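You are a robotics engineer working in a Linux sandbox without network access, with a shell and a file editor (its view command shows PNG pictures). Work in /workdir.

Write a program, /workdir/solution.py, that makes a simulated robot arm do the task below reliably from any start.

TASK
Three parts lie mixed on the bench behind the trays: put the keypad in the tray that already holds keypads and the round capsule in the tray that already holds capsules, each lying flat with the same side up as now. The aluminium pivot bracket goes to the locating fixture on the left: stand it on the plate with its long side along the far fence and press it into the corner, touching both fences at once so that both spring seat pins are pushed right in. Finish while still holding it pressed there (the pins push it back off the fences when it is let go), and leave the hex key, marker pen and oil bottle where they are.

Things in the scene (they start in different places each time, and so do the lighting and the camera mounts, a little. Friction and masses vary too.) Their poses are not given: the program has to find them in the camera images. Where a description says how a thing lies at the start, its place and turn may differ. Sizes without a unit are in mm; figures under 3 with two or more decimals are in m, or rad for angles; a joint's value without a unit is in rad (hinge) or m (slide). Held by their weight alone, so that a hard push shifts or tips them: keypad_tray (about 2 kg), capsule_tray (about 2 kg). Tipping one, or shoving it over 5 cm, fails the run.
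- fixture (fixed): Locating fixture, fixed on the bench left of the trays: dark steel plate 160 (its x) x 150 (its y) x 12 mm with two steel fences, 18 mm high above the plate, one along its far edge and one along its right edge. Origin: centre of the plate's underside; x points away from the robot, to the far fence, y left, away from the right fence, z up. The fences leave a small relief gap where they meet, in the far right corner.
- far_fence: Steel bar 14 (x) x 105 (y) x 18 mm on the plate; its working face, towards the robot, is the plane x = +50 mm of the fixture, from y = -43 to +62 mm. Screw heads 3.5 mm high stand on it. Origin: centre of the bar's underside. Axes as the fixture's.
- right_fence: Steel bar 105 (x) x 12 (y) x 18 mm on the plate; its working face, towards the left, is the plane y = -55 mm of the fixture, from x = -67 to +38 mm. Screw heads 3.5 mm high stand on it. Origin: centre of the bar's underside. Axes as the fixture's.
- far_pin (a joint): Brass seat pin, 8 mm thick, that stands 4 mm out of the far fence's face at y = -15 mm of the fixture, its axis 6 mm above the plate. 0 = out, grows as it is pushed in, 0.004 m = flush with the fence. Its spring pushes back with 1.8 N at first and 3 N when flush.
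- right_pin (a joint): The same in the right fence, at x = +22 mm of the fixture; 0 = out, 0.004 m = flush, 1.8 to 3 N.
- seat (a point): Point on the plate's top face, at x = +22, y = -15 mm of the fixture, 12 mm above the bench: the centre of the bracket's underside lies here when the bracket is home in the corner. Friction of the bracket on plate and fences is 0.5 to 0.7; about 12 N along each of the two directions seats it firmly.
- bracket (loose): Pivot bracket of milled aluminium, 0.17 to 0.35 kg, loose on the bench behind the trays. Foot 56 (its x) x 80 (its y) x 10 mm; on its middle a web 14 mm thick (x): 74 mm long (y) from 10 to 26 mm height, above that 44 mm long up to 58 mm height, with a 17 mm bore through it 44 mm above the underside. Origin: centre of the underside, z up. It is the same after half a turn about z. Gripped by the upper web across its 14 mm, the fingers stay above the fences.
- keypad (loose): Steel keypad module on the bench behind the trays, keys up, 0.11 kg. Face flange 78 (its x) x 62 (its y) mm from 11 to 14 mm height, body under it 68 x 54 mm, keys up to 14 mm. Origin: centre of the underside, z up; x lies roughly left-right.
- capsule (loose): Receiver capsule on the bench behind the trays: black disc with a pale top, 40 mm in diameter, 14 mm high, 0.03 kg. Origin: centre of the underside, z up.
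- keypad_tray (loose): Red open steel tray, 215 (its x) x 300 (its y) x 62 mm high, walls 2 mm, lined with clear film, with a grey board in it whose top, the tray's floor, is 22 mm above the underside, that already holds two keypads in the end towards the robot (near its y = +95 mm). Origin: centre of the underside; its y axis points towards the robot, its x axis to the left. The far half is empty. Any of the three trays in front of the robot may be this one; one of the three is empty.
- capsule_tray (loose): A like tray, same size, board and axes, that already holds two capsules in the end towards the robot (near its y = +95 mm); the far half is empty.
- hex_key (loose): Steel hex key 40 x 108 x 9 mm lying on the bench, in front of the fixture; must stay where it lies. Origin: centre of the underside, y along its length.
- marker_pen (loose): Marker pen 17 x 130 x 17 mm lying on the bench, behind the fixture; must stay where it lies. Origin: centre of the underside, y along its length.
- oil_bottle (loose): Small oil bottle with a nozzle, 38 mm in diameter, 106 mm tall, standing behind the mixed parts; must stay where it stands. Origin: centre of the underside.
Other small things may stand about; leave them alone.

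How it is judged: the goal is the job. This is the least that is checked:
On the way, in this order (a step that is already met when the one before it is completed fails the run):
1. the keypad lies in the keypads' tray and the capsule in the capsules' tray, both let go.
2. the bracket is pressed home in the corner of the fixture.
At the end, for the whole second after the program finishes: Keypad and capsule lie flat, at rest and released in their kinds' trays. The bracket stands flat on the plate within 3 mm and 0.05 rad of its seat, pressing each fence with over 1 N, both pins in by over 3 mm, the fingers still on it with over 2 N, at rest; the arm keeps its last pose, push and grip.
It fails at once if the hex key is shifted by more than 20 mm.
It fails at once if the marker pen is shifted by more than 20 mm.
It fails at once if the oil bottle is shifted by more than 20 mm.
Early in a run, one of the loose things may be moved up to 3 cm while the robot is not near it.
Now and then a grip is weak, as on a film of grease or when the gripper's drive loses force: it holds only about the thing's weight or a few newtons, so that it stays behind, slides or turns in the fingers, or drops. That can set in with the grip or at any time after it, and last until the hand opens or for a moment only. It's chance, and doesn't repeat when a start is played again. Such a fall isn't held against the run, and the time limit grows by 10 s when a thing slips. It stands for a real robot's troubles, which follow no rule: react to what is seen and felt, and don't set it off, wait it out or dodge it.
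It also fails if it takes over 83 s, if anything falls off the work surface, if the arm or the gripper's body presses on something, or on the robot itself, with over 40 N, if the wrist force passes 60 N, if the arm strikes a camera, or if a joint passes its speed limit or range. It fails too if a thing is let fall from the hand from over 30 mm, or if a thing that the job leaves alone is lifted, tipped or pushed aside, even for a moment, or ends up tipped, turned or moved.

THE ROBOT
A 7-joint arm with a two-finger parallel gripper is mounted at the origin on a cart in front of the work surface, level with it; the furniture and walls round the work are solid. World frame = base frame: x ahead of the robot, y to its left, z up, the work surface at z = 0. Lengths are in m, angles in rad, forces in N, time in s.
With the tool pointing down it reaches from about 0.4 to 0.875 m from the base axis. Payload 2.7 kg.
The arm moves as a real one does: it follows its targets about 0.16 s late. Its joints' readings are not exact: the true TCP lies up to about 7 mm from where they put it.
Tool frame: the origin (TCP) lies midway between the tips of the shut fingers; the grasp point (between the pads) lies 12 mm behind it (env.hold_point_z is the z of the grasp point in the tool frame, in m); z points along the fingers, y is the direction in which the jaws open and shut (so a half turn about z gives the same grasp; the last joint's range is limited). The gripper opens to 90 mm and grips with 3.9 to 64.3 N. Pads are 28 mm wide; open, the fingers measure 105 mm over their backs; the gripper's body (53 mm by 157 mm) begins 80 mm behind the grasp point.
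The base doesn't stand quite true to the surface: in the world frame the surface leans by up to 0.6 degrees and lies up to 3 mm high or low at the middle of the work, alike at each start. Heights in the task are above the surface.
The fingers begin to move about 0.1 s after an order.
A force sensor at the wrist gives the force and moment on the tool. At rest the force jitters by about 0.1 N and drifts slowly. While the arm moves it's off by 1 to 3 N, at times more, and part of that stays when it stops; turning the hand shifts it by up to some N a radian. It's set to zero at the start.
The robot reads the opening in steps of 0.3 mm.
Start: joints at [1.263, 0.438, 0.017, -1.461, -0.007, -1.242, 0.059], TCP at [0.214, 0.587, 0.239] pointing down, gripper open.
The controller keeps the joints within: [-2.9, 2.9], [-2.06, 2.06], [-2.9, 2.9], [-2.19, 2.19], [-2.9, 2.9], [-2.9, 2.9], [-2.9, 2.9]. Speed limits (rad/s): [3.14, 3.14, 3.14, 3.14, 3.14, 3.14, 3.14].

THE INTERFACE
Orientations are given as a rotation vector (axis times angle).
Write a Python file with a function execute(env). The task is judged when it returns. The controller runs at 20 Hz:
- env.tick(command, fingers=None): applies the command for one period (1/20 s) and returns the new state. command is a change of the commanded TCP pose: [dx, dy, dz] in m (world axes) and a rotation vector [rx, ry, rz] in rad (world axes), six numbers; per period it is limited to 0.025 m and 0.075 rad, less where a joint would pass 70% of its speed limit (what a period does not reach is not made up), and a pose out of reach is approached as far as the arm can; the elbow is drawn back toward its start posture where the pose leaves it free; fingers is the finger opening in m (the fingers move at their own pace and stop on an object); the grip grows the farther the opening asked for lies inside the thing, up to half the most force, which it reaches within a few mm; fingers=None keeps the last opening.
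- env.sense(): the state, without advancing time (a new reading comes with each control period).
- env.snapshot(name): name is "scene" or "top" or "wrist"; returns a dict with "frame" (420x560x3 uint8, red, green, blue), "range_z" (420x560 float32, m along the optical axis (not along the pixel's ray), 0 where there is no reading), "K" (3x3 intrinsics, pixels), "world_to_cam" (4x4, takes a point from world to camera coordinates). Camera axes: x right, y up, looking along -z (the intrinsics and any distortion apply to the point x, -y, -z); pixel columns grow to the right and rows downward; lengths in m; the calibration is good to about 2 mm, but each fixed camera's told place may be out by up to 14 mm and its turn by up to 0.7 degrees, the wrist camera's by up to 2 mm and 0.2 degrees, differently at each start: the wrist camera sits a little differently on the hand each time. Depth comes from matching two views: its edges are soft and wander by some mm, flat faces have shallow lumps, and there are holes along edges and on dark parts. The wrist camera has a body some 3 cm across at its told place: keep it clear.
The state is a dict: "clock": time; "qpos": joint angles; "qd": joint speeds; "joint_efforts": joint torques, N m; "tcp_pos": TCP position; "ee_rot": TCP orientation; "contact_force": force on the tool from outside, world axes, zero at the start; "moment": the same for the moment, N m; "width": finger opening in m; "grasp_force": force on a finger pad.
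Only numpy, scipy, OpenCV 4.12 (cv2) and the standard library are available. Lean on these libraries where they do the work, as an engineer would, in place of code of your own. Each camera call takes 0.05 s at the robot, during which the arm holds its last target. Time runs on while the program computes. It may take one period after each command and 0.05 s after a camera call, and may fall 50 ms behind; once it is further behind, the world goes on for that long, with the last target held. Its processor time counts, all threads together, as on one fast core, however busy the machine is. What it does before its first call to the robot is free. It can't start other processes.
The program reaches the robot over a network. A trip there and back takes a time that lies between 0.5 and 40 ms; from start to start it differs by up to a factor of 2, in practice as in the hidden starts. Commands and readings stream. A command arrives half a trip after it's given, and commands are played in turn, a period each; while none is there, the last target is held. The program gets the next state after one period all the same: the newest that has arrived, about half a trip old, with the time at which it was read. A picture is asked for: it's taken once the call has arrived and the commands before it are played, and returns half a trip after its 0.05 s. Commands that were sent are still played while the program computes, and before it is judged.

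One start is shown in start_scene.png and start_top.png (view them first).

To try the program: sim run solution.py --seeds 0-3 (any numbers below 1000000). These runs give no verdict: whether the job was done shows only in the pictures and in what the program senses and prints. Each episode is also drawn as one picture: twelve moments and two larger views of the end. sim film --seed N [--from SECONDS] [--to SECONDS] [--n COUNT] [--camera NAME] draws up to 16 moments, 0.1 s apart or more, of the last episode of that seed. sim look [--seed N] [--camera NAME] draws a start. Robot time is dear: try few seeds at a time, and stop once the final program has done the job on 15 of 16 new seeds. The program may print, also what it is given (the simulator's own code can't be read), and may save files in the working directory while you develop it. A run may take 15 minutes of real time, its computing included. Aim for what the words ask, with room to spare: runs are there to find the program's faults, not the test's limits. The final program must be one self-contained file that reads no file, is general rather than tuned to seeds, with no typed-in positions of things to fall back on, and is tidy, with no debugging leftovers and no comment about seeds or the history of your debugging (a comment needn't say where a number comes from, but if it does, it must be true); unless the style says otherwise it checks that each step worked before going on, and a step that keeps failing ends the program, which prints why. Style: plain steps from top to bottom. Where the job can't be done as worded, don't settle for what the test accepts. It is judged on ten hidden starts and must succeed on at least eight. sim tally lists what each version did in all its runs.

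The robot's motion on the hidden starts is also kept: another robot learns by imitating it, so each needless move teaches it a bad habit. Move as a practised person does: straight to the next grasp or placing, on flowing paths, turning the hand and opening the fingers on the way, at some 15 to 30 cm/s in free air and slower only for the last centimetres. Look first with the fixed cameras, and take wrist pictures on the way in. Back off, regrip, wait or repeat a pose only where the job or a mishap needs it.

View /workdir/start_scene.png

View /workdir/start_top.png

```bash
cd /workdir; ls -la; sim --help; sim run --help; sim look --help; sim film --help; nproc; python3 -V; python3 -c "import matplotlib"
```

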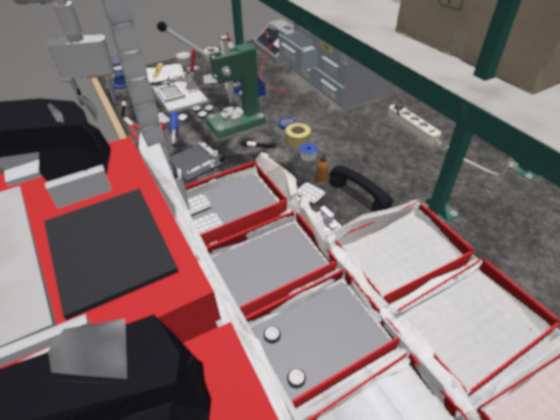

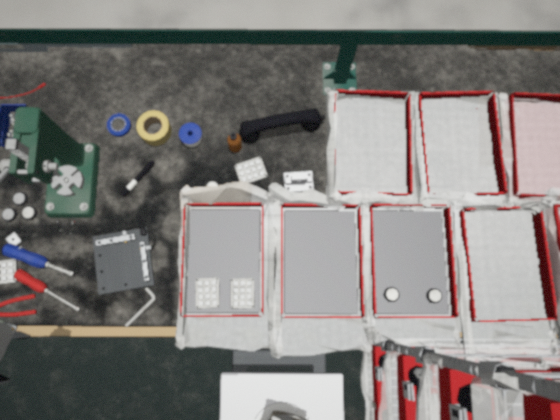

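```text
total 648
drwxr-xr-x  3 agent agent   4096 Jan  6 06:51 .
drwxr-xr-x 23 root  root    4096 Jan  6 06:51 ..
drwxr-xr-x  2 agent agent   4096 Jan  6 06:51 pics
-rw-r--r--  1 agent agent 305363 Jan  1  1970 start_scene.png
-rw-r--r--  1 agent agent 343271 Jan  1  1970 start_top.png
usage: sim [-h] {run,look,film,tally} ...

positional arguments:
  {run,look,film,tally}

options:
  -h, --help            show this help message and exit
usage: sim run [-h] [--seeds SEEDS] [--film] program

positional arguments:
  program

options:
  -h, --help     show this help message and exit
  --seeds SEEDS
  --film
usage: sim look [-h] [--seed SEED] [--camera CAMERA]

options:
  -h, --help       show this help message and exit
  --seed SEED
  --camera CAMERA
usage: sim film [-h] [--seed SEED] [--from START] [--to STOP] [--n N]
                [--camera CAMERA]

options:
  -h, --help       show this help message and exit
  --seed SEED
  --from START
  --to STOP
  --n N
  --camera CAMERA
4
Python 3.13.15
Traceback (most recent call last):
  File "<string>", line 1, in <module>
    import matplotlib
ModuleNotFoundError: No module named 'matplotlib'
```

```bash
cd /workdir; mkdir -p data; cat > grab.py <<'E'
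import numpy as np, pickle, time, os
def execute(env):
    d={n:env.snapshot(n) for n in ("scene","top","wrist")}
    d['top2']=env.snapshot('top')
    s=env.sense(); d['s']=s
    k=len(os.listdir('/workdir/data'))
    pickle.dump(d,open(f'/workdir/data/g{k}.pkl','wb'))
    print(k,s, env.hold_point_z, [a for a in dir(env) if not a.startswith('_')])
    for n in ("scene","top","wrist"): print(n,d[n].keys(),d[n]['K'],np.linalg.inv(d[n]['world_to_cam']).round(3))
E
sim run grab.py --seeds 0-0; ls data pics
```

```text
seed 0: ran (1.62 s)
  peaks (forces smoothed over 0.04 s; joint_speed as a share of its limit): {'wrist_N': 0.02, 'joint_speed': 0.0}
  printed:
    0 {'clock': 0.3083, 'qpos': array([ 1.26309862,  0.43926786,  0.01656212, -1.46225512, -0.00727463,
           -1.2417936 ,  0.05849891]), 'qd': array([-0.00107713,  0.0001173 ,  0.00101244, -0.00193758, -0.00054539,
            0.00496626,  0.00124449]), 'joint_efforts': array([-1.15034895e-02, -3.96394334e+01, -1.12377841e+00,  1.13970761e+01,
           -5.27126908e-01, -1.85552520e-02,  8.52409062e-03]), 'tcp_pos': array([0.21343539, 0.58698933, 0.23761762]), 'ee_rot': array([ 2.57250139e+00,  1.80170908e+00, -2.20588381e-03]), 'contact_force': array([ 0.02471957, -0.0457954 , -0.03499196]), 'moment': array([ 0.00203415, -0.00212567,  0.00203347]), 'grasp_force': 0.0, 'width': 0.08962800000000001} -0.0115 ['Unreachable', 'hold_point_z', 'sense', 'snapshot', 'tick']
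    scene dict_keys(['frame', 'range_z', 'K', 'world_to_cam']) [[404.45892788   0.         279.05577854]
     [  0.         404.45892788 205.9269136 ]
     [  0.           0.           1.        ]] [[ 0.877  0.35  -0.328  0.166]
     [-0.479  0.592 -0.648 -0.737]
     [-0.033  0.725  0.688  0.865]
     [ 0.     0.     0.     1.   ]]
    top dict_keys(['frame', 'range_z', 'K', 'world_to_cam']) [[489.40443956   0.         272.32555161]
     [  0.         489.40443956 209.67428033]
     [  0.           0.           1.        ]] [[-0.01   0.977 -0.213  0.306]
     [-1.    -0.01  -0.002  0.056]
     [-0.004  0.213  0.977  1.332]
     [ 0.     0.     0.     1.   ]]
    wrist dict_keys(['frame', 'range_z', 'K', 'world_to_cam']) [[311.79713205   0.         280.06434897]
     [  0.         311.79713205 204.81836974]
     [  0.           0.           1.        ]] [[ 0.939  0.334  0.078  0.232]
     [-0.343  0.916  0.211  0.651]
     [-0.001 -0.224  0.974  0.418]
     [ 0.     0.     0.     1.   ]]
1 run
data:
g0.pkl

pics:
```

```bash
cd /workdir; sim run grab.py --seeds 1-7 | grep -v '^ ' ; ls data pics; cat > v.py <<'E'
import pickle,numpy as np,cv2,sys
def cloud(s):
    K=s['K'];z=s['range_z'];v,u=np.mgrid[:420,:560]
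    p=np.stack([(u-K[0,2])/K[0,0]*z,-(v-K[1,2])/K[1,1]*z,-z],-1)
    T=np.linalg.inv(s['world_to_cam']);return p@T[:3,:3].T+T[:3,3]
rows=[]
for k in range(8):
    d=pickle.load(open(f'data/g{k}.pkl','rb'))
    s=d['top'];P=cloud(s)
    h=cv2.applyColorMap(np.clip((P[...,2]+.02)/.12*255,0,255).astype('u1'),cv2.COLORMAP_TURBO);h[s['range_z']==0]=0
    rows.append(np.hstack([s['frame'][90:350,60:480,::-1],h[90:350,60:480],d['scene']['frame'][100:360,100:480,::-1]]))
cv2.imwrite('a.png',cv2.resize(np.vstack(rows[:4]),None,fx=1.5,fy=1.5))
cv2.imwrite('b.png',cv2.resize(np.vstack(rows[4:]),None,fx=1.5,fy=1.5))
E
python3 v.py
```

View /workdir/a.png

View /workdir/b.png

```text
seed 1: ran (1.62 s)
seed 2: ran (1.6 s)
seed 3: ran (1.64 s)
seed 4: ran (1.62 s)
seed 5: ran (1.65 s)
seed 6: ran (1.65 s)
seed 7: ran (1.65 s)
7 run
data:
g0.pkl
g1.pkl
g2.pkl
g3.pkl
g4.pkl
g5.pkl
g6.pkl
g7.pkl

pics:
```

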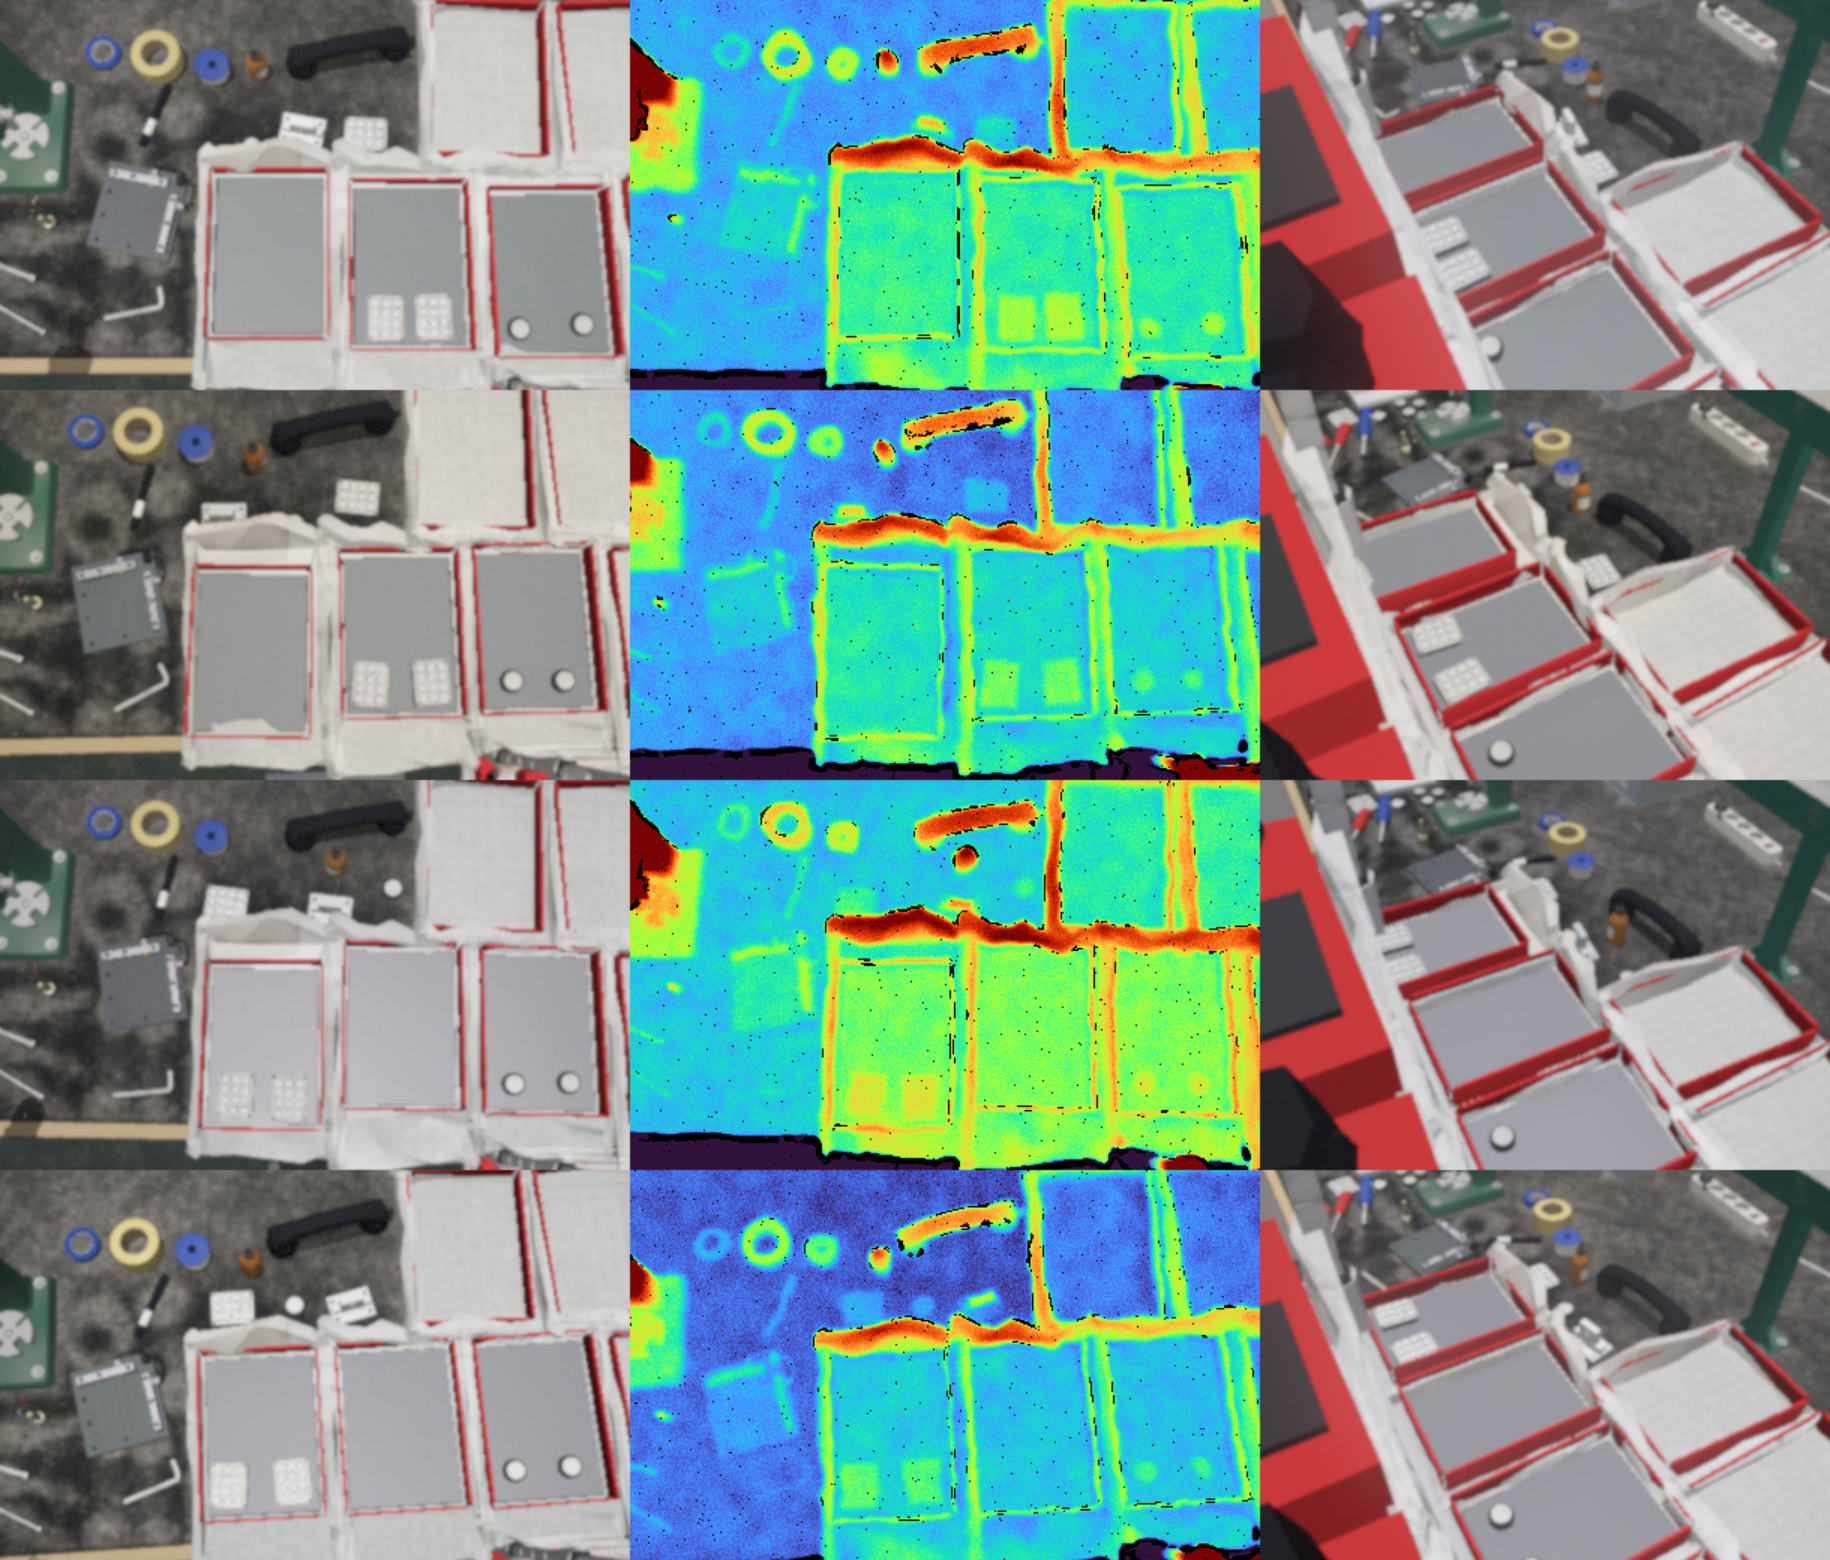

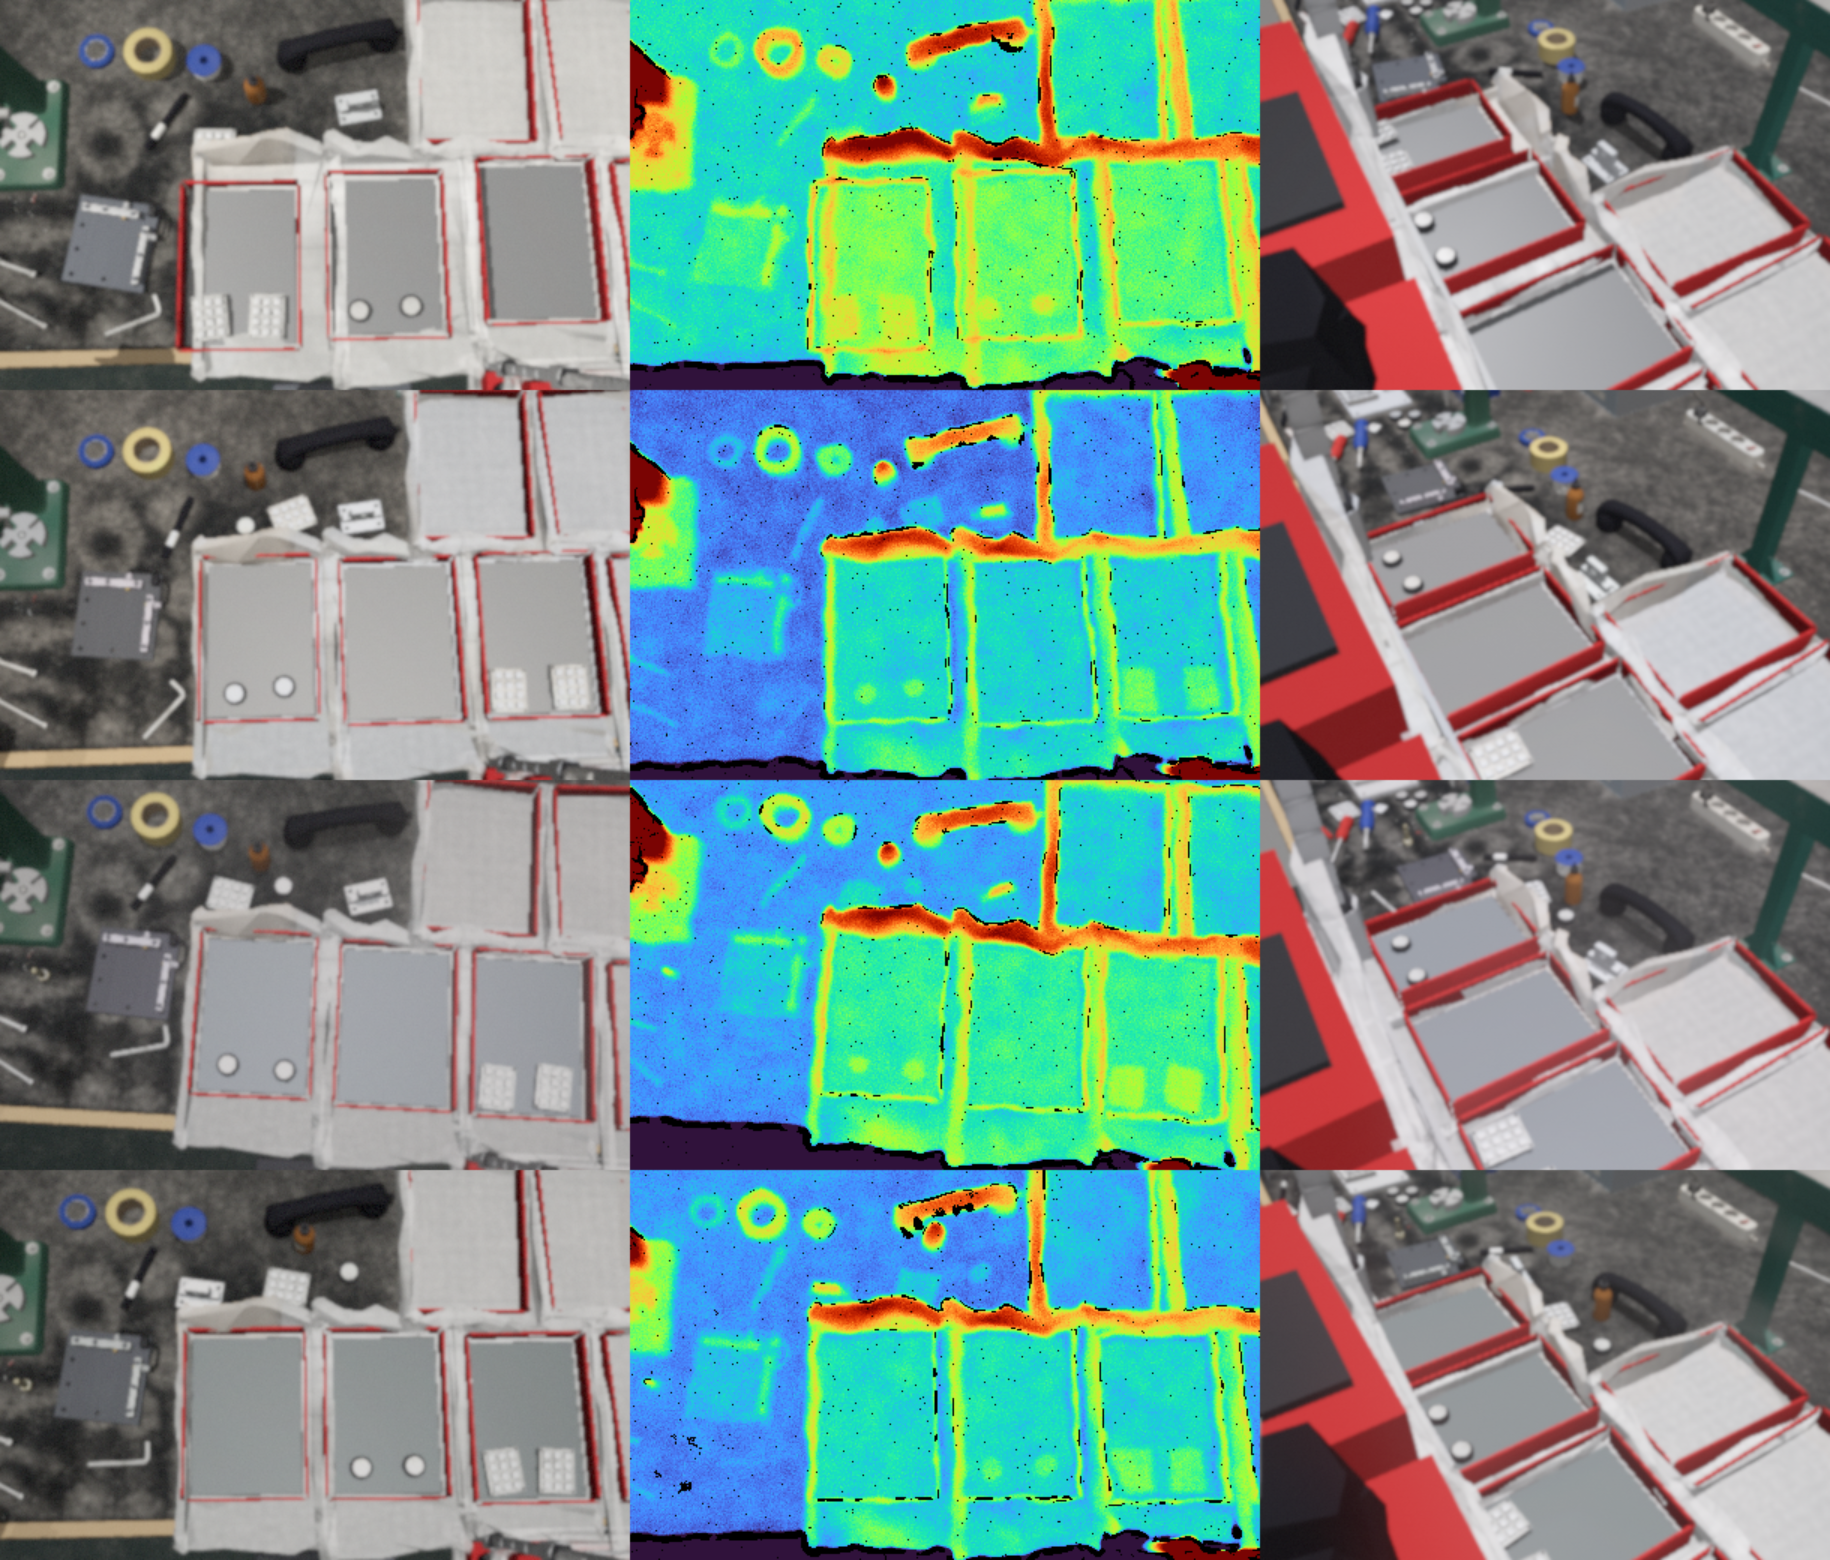

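```bash
cd /workdir; cat > u.py <<'E'
import pickle,numpy as np,cv2,sys
def cloud(s):
    K=s['K'];z=s['range_z'];v,u=np.mgrid[:420,:560]
    p=np.stack([(u-K[0,2])/K[0,0]*z,-(v-K[1,2])/K[1,1]*z,-z],-1)
    T=np.linalg.inv(s['world_to_cam']);return p@T[:3,:3].T+T[:3,3]
def hcol(s,lo=-.02,hi=.12):
    P=cloud(s);h=cv2.applyColorMap(np.clip((P[...,2]-lo)/(hi-lo)*255,0,255).astype('u1'),cv2.COLORMAP_TURBO);h[s['range_z']==0]=0;return h
def ortho(s,x0=.1,x1=1.,y0=-.6,y1=.8,r=.0015,lo=-.02,hi=.14,dil=3):
    P=cloud(s).reshape(-1,3);c=s['frame'].reshape(-1,3)[:,::-1];ok=(s['range_z'].ravel()>0)&(P[:,2]<.3)
    P=P[ok];c=c[ok];o=np.argsort(P[:,2]);P=P[o];c=c[o]
    H,W=int((x1-x0)/r),int((y1-y0)/r);A=np.zeros((H,W,3),'u1');B=A.copy()
    h=cv2.applyColorMap(np.clip((P[:,2:]-lo)/(hi-lo)*255,0,255).astype('u1'),cv2.COLORMAP_TURBO)[:,0]
    for di in range(dil):
      for dj in range(dil):
        i=((x1-P[:,0])/r).astype(int)+di-dil//2;j=((y1-P[:,1])/r).astype(int)+dj-dil//2;k=(i>=0)&(i<H)&(j>=0)&(j<W)
        A[i[k],j[k]]=c[k];B[i[k],j[k]]=h[k]
    for I in (A,B):
        for x in np.arange(np.ceil(x0*10)/10,x1,.1):
            i=int((x1-x)/r);I[i:i+1,::3]=255;cv2.putText(I,f'{x:.1f}',(0,i),0,.4,(0,255,255))
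        for y in np.arange(np.ceil(y0*10)/10,y1,.1):
            j=int((y1-y)/r);I[::3,j:j+1]=255;cv2.putText(I,f'{y:.1f}',(j,10),0,.4,(0,255,255))
    return A,B
E
python3 -c "
from u import *
d=pickle.load(open('data/g3.pkl','rb'));A,B=ortho(d['top'],dil=2)
A2,B2=ortho(d['scene'],dil=2)
cv2.imwrite('a.png',np.hstack([np.vstack([A,B]),np.vstack([A2,B2])]))
cv2.imwrite('b.png',np.vstack([np.hstack([(s:=pickle.load(open(f'data/g{k}.pkl','rb'))['wrist'])['frame'][...,::-1],hcol(s)]) for k in (0,3)]))
"
```

View /workdir/a.png

View /workdir/b.png

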